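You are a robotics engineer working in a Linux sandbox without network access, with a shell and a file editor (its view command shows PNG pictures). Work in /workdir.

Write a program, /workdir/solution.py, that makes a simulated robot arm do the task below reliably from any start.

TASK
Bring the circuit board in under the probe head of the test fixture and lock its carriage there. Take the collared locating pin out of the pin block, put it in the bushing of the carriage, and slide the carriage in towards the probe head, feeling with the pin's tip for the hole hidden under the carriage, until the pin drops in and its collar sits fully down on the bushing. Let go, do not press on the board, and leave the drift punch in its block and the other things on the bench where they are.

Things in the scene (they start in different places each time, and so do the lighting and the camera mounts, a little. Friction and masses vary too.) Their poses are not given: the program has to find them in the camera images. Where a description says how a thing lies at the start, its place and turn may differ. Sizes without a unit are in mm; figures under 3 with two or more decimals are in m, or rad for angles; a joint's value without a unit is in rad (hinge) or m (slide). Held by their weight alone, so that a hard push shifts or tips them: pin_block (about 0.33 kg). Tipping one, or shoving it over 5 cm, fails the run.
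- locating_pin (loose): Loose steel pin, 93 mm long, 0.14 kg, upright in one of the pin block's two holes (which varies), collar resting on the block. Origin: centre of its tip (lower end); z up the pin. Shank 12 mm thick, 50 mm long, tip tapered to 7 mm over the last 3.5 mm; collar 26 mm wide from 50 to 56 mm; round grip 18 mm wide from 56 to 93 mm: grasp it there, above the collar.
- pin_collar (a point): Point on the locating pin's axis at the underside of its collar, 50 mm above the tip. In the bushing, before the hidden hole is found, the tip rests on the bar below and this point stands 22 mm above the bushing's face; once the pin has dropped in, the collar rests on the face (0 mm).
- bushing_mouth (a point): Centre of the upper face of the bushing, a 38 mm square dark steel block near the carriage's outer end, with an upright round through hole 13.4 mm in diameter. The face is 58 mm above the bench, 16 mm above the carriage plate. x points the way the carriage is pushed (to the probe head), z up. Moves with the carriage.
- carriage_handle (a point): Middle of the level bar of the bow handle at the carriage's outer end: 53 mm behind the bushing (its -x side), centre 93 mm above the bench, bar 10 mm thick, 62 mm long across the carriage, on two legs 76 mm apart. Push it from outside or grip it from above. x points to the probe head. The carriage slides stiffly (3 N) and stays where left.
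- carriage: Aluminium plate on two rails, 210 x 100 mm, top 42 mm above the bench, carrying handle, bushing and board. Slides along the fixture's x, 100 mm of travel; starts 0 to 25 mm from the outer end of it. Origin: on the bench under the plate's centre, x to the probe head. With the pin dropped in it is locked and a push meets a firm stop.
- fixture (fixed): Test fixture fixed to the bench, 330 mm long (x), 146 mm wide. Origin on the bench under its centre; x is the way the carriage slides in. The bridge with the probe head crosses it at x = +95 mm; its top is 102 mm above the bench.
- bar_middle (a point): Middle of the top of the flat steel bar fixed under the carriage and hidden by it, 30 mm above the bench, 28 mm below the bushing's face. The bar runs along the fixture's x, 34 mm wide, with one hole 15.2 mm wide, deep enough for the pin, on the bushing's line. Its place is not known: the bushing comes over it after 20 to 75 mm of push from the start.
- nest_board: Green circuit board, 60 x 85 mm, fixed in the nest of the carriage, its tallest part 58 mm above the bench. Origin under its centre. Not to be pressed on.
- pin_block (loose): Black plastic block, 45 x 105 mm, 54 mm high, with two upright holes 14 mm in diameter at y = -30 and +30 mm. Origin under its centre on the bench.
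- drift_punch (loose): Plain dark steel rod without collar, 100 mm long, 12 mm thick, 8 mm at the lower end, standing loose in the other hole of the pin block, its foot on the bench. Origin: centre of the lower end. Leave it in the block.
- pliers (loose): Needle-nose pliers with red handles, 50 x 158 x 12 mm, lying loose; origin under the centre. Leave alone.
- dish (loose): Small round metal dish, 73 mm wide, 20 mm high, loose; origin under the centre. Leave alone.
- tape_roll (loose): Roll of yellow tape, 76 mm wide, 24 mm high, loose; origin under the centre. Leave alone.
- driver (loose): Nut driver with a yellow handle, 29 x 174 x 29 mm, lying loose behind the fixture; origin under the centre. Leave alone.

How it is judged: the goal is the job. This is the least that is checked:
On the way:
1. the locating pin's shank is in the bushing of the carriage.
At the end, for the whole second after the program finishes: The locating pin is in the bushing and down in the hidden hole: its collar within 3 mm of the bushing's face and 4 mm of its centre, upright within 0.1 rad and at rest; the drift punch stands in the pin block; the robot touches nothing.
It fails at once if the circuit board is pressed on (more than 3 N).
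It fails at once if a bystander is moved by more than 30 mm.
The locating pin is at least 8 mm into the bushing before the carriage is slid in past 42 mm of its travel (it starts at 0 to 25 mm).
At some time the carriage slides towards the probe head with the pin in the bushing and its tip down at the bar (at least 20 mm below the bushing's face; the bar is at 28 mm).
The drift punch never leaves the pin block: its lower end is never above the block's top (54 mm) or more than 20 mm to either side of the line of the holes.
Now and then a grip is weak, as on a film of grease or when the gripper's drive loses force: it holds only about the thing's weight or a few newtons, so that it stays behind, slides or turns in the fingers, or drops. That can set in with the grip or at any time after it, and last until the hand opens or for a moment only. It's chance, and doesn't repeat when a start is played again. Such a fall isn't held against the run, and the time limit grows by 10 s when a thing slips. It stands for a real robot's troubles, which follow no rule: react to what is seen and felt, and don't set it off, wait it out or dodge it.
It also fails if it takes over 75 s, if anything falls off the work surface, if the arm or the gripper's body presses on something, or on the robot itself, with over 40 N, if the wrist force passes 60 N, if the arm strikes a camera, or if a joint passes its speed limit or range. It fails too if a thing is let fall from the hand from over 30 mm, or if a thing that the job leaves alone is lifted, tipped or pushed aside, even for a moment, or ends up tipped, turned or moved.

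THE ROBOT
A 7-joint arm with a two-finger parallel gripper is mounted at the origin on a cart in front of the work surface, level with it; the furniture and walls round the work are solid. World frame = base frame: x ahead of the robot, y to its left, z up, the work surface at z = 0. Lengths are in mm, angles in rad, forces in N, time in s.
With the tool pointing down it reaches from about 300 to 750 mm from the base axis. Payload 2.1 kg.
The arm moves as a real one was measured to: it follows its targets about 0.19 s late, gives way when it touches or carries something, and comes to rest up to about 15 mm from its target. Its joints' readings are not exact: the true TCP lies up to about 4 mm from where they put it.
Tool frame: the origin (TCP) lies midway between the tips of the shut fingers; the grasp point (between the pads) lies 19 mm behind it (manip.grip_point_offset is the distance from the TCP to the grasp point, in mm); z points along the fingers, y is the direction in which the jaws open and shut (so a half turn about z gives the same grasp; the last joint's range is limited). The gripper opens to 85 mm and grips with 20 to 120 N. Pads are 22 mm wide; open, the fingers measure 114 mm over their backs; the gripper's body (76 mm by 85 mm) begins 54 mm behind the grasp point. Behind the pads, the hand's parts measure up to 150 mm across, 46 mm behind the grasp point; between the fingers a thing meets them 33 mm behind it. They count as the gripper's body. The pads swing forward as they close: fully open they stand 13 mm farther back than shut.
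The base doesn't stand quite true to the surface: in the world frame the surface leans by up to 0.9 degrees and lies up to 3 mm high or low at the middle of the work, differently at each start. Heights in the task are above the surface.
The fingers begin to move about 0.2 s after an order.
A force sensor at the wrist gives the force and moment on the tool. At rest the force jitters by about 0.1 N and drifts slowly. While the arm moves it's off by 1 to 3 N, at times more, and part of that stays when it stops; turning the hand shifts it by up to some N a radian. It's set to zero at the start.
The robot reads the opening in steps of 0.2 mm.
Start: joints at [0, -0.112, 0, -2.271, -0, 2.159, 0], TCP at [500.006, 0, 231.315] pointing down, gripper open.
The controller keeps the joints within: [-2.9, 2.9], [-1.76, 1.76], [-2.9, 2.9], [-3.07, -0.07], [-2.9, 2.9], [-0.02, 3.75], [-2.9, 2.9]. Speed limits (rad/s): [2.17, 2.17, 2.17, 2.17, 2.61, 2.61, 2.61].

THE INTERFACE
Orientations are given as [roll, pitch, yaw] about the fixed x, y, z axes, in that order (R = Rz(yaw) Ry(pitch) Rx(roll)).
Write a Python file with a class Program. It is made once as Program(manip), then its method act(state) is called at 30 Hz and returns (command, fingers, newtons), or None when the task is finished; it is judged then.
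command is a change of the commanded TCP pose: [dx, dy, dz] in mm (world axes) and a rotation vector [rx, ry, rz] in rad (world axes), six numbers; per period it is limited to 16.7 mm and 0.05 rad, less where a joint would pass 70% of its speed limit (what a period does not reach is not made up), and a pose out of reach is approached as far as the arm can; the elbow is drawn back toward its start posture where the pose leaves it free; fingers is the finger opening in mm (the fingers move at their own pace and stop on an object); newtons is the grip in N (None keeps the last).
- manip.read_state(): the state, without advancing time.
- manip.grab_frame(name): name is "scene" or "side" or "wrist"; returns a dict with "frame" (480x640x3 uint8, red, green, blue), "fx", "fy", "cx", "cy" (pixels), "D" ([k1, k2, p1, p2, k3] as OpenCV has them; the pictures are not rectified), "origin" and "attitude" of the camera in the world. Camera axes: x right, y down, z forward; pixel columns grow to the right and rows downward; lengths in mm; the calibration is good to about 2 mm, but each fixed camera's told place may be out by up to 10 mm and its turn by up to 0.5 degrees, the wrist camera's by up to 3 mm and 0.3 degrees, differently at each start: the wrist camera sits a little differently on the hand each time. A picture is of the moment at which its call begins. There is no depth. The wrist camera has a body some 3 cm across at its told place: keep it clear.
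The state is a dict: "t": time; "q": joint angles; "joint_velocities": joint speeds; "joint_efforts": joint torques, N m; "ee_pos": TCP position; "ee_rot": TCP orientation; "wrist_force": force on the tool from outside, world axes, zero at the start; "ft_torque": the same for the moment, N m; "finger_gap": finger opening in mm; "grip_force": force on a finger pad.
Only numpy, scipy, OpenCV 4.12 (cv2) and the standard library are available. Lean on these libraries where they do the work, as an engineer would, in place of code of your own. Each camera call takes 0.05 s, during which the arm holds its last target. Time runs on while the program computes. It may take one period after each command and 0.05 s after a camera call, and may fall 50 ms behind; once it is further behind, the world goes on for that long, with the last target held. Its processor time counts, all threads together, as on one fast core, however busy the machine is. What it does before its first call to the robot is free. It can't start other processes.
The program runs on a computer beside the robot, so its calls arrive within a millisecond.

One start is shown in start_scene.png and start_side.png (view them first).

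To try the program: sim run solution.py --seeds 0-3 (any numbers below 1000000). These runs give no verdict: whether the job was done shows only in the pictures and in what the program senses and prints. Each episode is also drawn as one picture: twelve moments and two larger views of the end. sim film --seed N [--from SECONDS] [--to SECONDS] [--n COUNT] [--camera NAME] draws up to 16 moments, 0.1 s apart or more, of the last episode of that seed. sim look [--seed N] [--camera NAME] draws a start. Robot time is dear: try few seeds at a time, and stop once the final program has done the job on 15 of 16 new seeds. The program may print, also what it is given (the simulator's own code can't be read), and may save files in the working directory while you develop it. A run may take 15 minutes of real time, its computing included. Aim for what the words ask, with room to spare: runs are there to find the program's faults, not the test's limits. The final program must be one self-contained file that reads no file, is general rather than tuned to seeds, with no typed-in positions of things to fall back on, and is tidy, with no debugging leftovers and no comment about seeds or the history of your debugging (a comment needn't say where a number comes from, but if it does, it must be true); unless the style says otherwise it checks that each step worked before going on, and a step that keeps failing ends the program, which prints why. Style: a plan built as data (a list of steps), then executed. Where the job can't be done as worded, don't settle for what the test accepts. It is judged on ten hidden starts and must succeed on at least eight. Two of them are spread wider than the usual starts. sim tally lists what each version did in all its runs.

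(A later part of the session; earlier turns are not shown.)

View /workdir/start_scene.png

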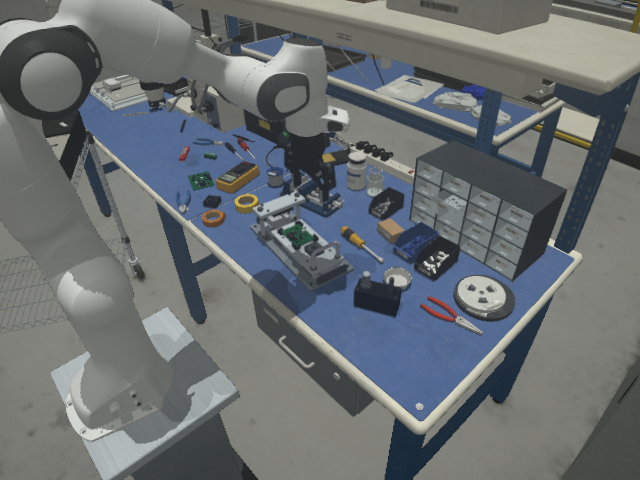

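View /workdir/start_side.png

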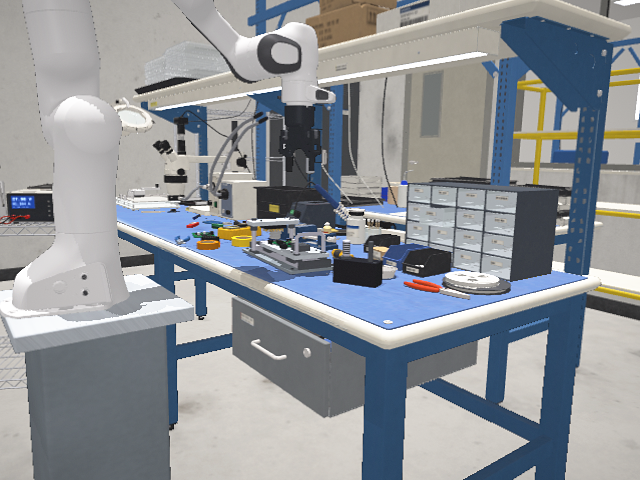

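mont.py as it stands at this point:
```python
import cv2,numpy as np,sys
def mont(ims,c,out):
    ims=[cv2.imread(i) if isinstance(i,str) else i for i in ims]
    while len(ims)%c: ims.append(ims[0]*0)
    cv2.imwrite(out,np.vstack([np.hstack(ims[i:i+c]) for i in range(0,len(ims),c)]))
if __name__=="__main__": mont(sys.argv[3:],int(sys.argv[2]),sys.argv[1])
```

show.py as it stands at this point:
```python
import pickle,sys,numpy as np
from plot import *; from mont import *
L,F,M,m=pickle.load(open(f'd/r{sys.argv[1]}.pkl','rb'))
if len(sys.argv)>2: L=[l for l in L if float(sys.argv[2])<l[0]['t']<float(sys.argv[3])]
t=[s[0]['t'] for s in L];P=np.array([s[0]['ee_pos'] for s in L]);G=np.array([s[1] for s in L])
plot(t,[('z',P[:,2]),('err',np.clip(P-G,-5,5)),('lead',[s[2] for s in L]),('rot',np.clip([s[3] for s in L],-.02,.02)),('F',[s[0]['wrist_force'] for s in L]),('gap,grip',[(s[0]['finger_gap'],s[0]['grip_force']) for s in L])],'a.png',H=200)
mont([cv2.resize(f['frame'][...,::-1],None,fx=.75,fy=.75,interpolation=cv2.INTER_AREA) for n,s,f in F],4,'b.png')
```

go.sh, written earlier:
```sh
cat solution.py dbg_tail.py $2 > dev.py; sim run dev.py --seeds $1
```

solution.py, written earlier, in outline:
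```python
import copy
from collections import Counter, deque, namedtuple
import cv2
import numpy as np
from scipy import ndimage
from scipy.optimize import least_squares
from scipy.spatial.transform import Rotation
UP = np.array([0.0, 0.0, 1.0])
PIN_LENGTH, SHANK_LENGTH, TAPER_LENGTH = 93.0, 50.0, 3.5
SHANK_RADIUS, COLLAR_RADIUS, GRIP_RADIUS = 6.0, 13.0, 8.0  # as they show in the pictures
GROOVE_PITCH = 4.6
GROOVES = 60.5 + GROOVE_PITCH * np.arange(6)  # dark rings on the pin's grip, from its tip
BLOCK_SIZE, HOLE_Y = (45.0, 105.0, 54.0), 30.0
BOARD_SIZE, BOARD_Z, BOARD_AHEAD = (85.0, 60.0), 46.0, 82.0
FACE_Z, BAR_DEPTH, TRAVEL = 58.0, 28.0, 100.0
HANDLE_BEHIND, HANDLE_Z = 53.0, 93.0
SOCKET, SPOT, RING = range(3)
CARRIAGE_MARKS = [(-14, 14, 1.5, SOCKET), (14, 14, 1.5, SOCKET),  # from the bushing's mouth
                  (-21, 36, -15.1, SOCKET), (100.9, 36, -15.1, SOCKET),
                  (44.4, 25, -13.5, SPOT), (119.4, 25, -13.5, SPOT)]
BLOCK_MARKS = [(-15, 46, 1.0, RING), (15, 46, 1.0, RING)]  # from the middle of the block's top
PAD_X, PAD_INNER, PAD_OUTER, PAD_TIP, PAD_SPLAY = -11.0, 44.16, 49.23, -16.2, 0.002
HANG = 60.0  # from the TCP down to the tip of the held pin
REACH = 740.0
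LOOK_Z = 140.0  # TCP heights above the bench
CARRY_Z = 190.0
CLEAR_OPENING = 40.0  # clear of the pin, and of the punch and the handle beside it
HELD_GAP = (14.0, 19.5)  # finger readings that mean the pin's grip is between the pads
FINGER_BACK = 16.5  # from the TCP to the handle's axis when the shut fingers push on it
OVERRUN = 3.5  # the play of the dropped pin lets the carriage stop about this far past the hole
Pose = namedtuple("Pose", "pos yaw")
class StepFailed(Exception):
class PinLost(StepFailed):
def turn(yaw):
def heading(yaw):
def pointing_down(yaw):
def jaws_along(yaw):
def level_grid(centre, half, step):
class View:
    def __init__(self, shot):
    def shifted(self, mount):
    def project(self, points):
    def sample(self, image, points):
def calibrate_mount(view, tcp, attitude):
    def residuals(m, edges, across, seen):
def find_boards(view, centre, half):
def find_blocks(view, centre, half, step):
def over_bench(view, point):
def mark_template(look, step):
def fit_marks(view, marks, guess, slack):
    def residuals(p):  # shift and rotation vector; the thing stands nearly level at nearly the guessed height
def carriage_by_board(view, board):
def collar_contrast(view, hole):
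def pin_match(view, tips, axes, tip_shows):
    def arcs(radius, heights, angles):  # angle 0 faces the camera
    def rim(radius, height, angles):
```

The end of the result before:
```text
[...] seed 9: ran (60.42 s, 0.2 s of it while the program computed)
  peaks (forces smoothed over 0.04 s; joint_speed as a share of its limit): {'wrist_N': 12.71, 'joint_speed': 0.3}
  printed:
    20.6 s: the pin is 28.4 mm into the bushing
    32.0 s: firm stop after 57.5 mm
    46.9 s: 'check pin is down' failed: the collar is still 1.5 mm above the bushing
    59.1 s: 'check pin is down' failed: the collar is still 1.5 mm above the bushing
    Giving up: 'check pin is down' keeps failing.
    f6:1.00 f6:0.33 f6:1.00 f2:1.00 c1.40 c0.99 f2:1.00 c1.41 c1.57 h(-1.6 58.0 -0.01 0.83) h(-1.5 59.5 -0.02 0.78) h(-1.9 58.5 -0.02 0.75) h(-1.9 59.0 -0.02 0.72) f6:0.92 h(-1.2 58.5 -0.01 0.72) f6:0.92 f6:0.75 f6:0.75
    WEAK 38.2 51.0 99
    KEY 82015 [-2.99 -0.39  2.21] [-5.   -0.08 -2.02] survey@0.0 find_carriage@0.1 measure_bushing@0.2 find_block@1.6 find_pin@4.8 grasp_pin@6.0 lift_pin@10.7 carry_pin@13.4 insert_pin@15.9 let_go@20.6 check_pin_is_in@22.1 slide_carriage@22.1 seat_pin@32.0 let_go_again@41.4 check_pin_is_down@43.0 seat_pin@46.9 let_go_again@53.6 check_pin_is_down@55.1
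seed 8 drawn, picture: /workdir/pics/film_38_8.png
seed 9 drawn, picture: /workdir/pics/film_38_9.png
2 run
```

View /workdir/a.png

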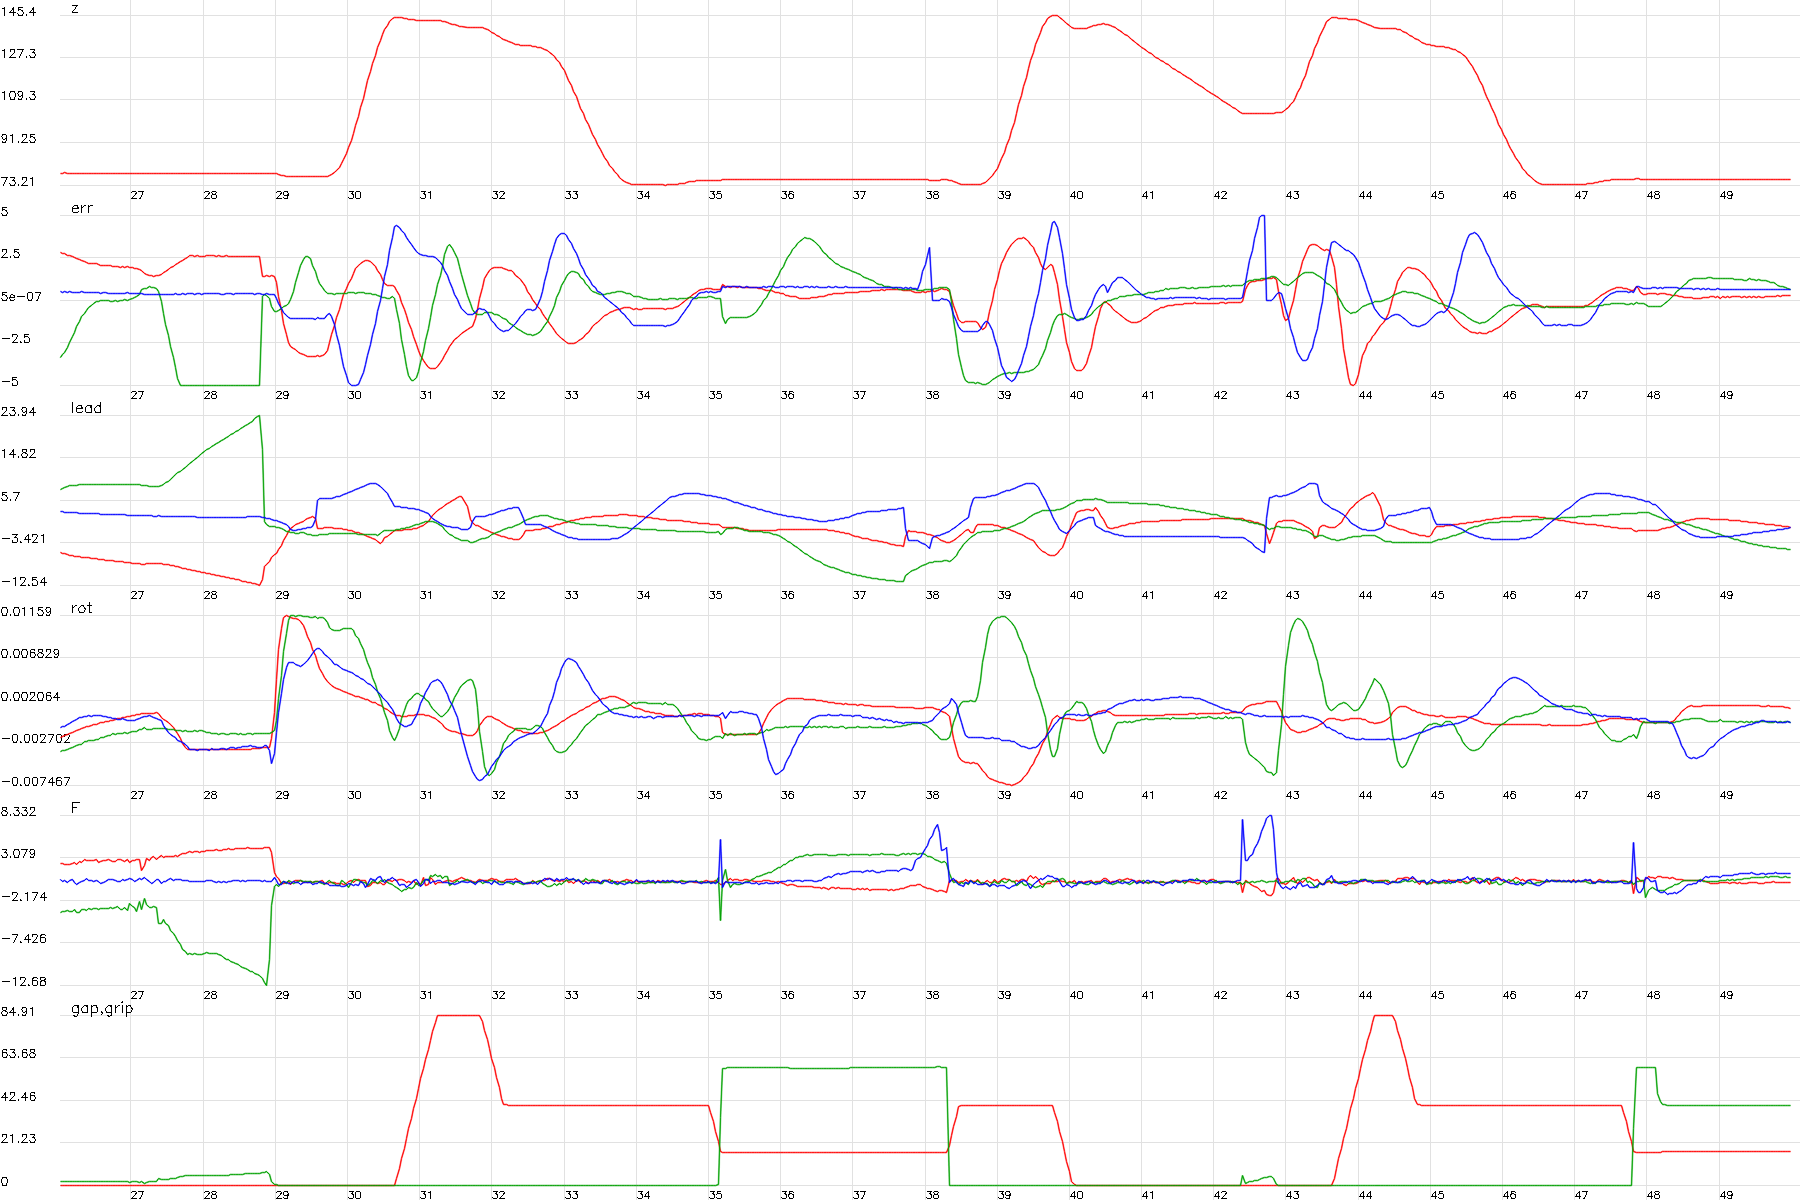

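```bash
cd /workdir; cat > hook_face.py <<'E'
_Q=Program
class Program(_Q):
    def touch(s,name,p,f=7,up=15):
        a=s.arm;a.stiffen();a.opening=0.;yield from a.move(np.r_[p[:2],a.goal[2]]);yield from a.move(p+8*UP,speed=80);yield from a.wait(.4);a.tare()
        yield from a.feel(-UP,18,18,f);print(name,a.pos-p)
        yield from s.rise(p[2]+up)
    def find_block(s):
        h=heading(s.bushing.yaw);n=np.cross(UP,h)
        yield from s.touch('handle top',s.bushing.pos-53*h+40*UP)
        yield from s.touch('face centre',s.bushing.pos)
        yield from s.touch('face +10x',s.bushing.pos+10*h)
        yield from s.touch('face +23y',s.bushing.pos+26*n,up=80)
        yield from super().find_block()
    def check_pin_in(s):
        yield from s.touch('pin on bar',s.bushing.pos+65*UP,up=18)
    def check_pin_down(s):
        print('seated',(yield from s.touch_pin()))
        yield from s.measure_bushing()
        a=s.arm;yield from a.move(s.bushing.pos+[-40,0,45],jaws_along(s.bushing.yaw)*Rotation.from_euler('y',.75),speed=25);yield from a.wait(.6);s.wrist_view()
E
sh go.sh 3 hook_face.py; cat > t8.py <<'E'
import pickle,sys
from solution import *
from mont import *
ims=[]
for f,i in [(a.split(':')[0],int(a.split(':')[1])) for a in sys.argv[1:]]:
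    L,F,M,m=pickle.load(open(f'd/r{f}.pkl','rb'));n,s,fr=F[i]
    v=View(fr).shifted(m);R=Rotation.from_euler('xyz',s['ee_rot'])
    if abs(s['ee_rot'][1])<.2: p=Pose(s['ee_pos']+R.apply([-12,0,82]),s['ee_rot'][2]+np.pi/2)
    p,sh=fit_marks(v,CARRIAGE_MARKS,p,14);print(p,sh)
    o=v.project(p.pos).astype(int)-[50,40];im=cv2.convertScaleAbs(cv2.resize(fr['frame'][o[1]:o[1]+140,o[0]:o[0]+110,::-1],None,fx=4,fy=4,interpolation=cv2.INTER_CUBIC),alpha=1.4);a=np.linspace(0,6.28,40)
    for r,h,c in((8,41.5,(0,0,255)),(13,6,(0,255,0)),(13,0,(255,0,0))):
        for q in (v.project(p.pos+np.c_[r*np.cos(a),r*np.sin(a),0*a+h])-o)*4+1.5: cv2.circle(im,tuple(q.round().astype(int).tolist()),1,c,-1)
    ims.append(im)
mont(ims,4,'b.png')
E
python3 t8.py 80773:-3 80773:-2 80773:-1 82751:-1 83397:-2 83397:-1 82015:-2 82015:-1
```

View /workdir/b.png

```text
seed 3: ran (68.55 s, 0.25 s of it while the program computed)
  peaks (forces smoothed over 0.04 s; joint_speed as a share of its limit): {'wrist_N': 12.55, 'joint_speed': 0.7}
  printed:
    handle top [-0.94  0.12 -0.89]
    face centre [-1.07 -0.44 -0.62]
    face +10x [ 0.94 -0.24 -0.59]
    face +23y [-0.04  0.61 -1.  ]
    32.1 s: the pin is 28.7 mm into the bushing
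    pin on bar [ 1.44  0.11 -0.7 ]
    46.4 s: firm stop after 58.4 mm
    seated 1.4649866799165494
    67.2 s: done, the carriage is locked.
    f6:1.00 f6:0.25 f6:1.00 f2:0.00 f2:1.00 c1.24 c1.00 f2:0.75 c1.24 c1.84 h(1.2 59.5 0.01 0.85) h(0.8 60.0 0.00 0.78) h(1.2 59.5 0.01 0.80) h(1.2 59.5 0.01 0.84) f6:1.00 h(1.2 59.5 0.01 0.69) f6:0.92 f6:0.92 f6:0.92
    KEY 80773 [-1.91  0.17  2.28] [-0.84  1.2   1.56] survey@0.0 find_carriage@0.1 measure_bushing@0.2 find_block@1.6 find_pin@16.4 grasp_pin@17.6 lift_pin@22.2 carry_pin@25.0 insert_pin@27.0 let_go@32.1 check_pin_is_in@33.5 slide_carriage@36.4 seat_pin@46.4 let_go_again@55.5 check_pin_is_down@57.0 withdraw@65.2
seed 3 drawn, picture: /workdir/pics/film_39_3.png
1 run
Pose(pos=array([548.09678228,  91.28663708,  57.54695208]), yaw=np.float64(1.6002341442358132)) 0.9166666666666666
Pose(pos=array([548.19789171,  87.75119122,  57.81094846]), yaw=np.float64(1.6007003602225705)) 0.9166666666666666
Pose(pos=array([550.32193764,  88.26031641,  58.13688204]), yaw=np.float64(1.6002519372401502)) 0.5833333333333334
Pose(pos=array([521.81452186,  13.14098603,  56.29882127]), yaw=np.float64(1.2932697610169825)) 0.75
Pose(pos=array([486.10800712,  97.46113012,  58.8441398 ]), yaw=np.float64(1.7176289636278363)) 1.0
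Pose(pos=array([486.68730412,  93.94152083,  59.073802  ]), yaw=np.float64(1.717892867013406)) 0.9166666666666666
Pose(pos=array([523.55307404, 134.81122654,  57.97524071]), yaw=np.float64(1.7126333814580237)) 0.75
Pose(pos=array([523.80411053, 133.37261326,  57.98078492]), yaw=np.float64(1.712750944758023)) 0.75
```

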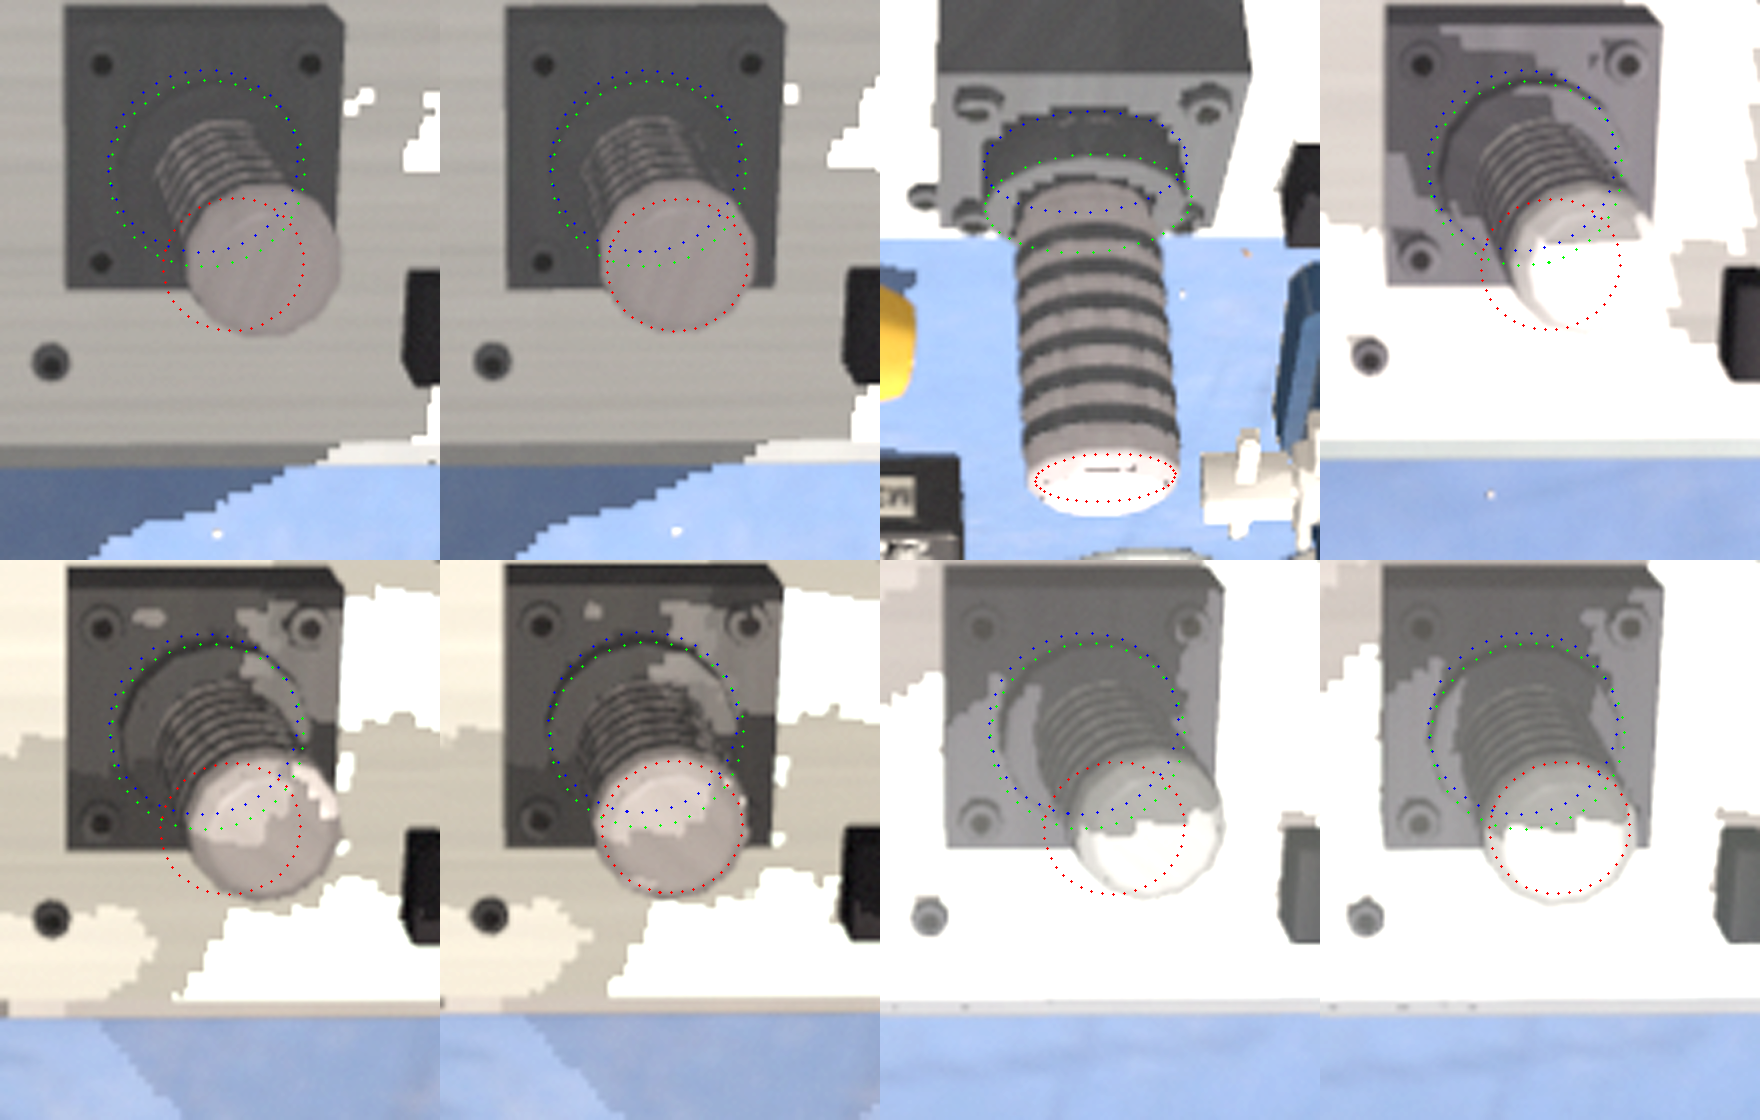

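```bash
cd /workdir; cat > t9.py <<'E'
import pickle,sys
from solution import *
from mont import *
ims=[]
for f,g in (('80773',Pose(np.array([548.2,87.8,57.8]),1.6)),('81458',Pose(np.array([461.,-25,62]),1.36))):
    L,F,M,m=pickle.load(open(f'd/r{f}.pkl','rb'));n,s,fr=F[-1];v=View(fr).shifted(m)
    p,sh=fit_marks(v,CARRIAGE_MARKS,g,10);print(p,sh,v.origin-p.pos)
    o=v.project(p.pos).astype(int)-[55,50];im=cv2.convertScaleAbs(cv2.resize(fr['frame'][o[1]:o[1]+150,o[0]:o[0]+110,::-1],None,fx=8,fy=8,interpolation=cv2.INTER_CUBIC),alpha=1.25);a=np.linspace(0,6.28,50)
    def dr(P,c):
        for q in (v.project(p.pos+turn(p.yaw).apply(P))-o)*8+3.5: cv2.circle(im,tuple(q.round().astype(int).tolist()),2,c,-1)
    for r,h,c in((8,43,(0,0,255)),(13,6,(0,255,0)),(13,0,(255,0,0))): dr(np.c_[r*np.cos(a),r*np.sin(a),0*a+h],c)
    dr([[x,y,z] for x in np.linspace(-19,19,12) for y,z in((19,0),(-19,0),(19,-16))]+[[x,y,1.5] for x in(-14,14) for y in(-14,14)],(0,255,255))
    ims.append(im)
mont(ims,2,'b.png')
E
python3 t9.py; python3 show.py 80773 30 62
```

View /workdir/b.png

```text
Pose(pos=array([550.32030727,  88.24634664,  58.13206145]), yaw=np.float64(1.6004059879106127)) 0.5833333333333334 [-187.3024096   -24.91968462  107.56758902]
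Pose(pos=array([462.52430574, -21.7644245 ,  60.41359935]), yaw=np.float64(1.3647937674676989)) 0.75 [-186.03254523    9.79821354  122.9302378 ]
```

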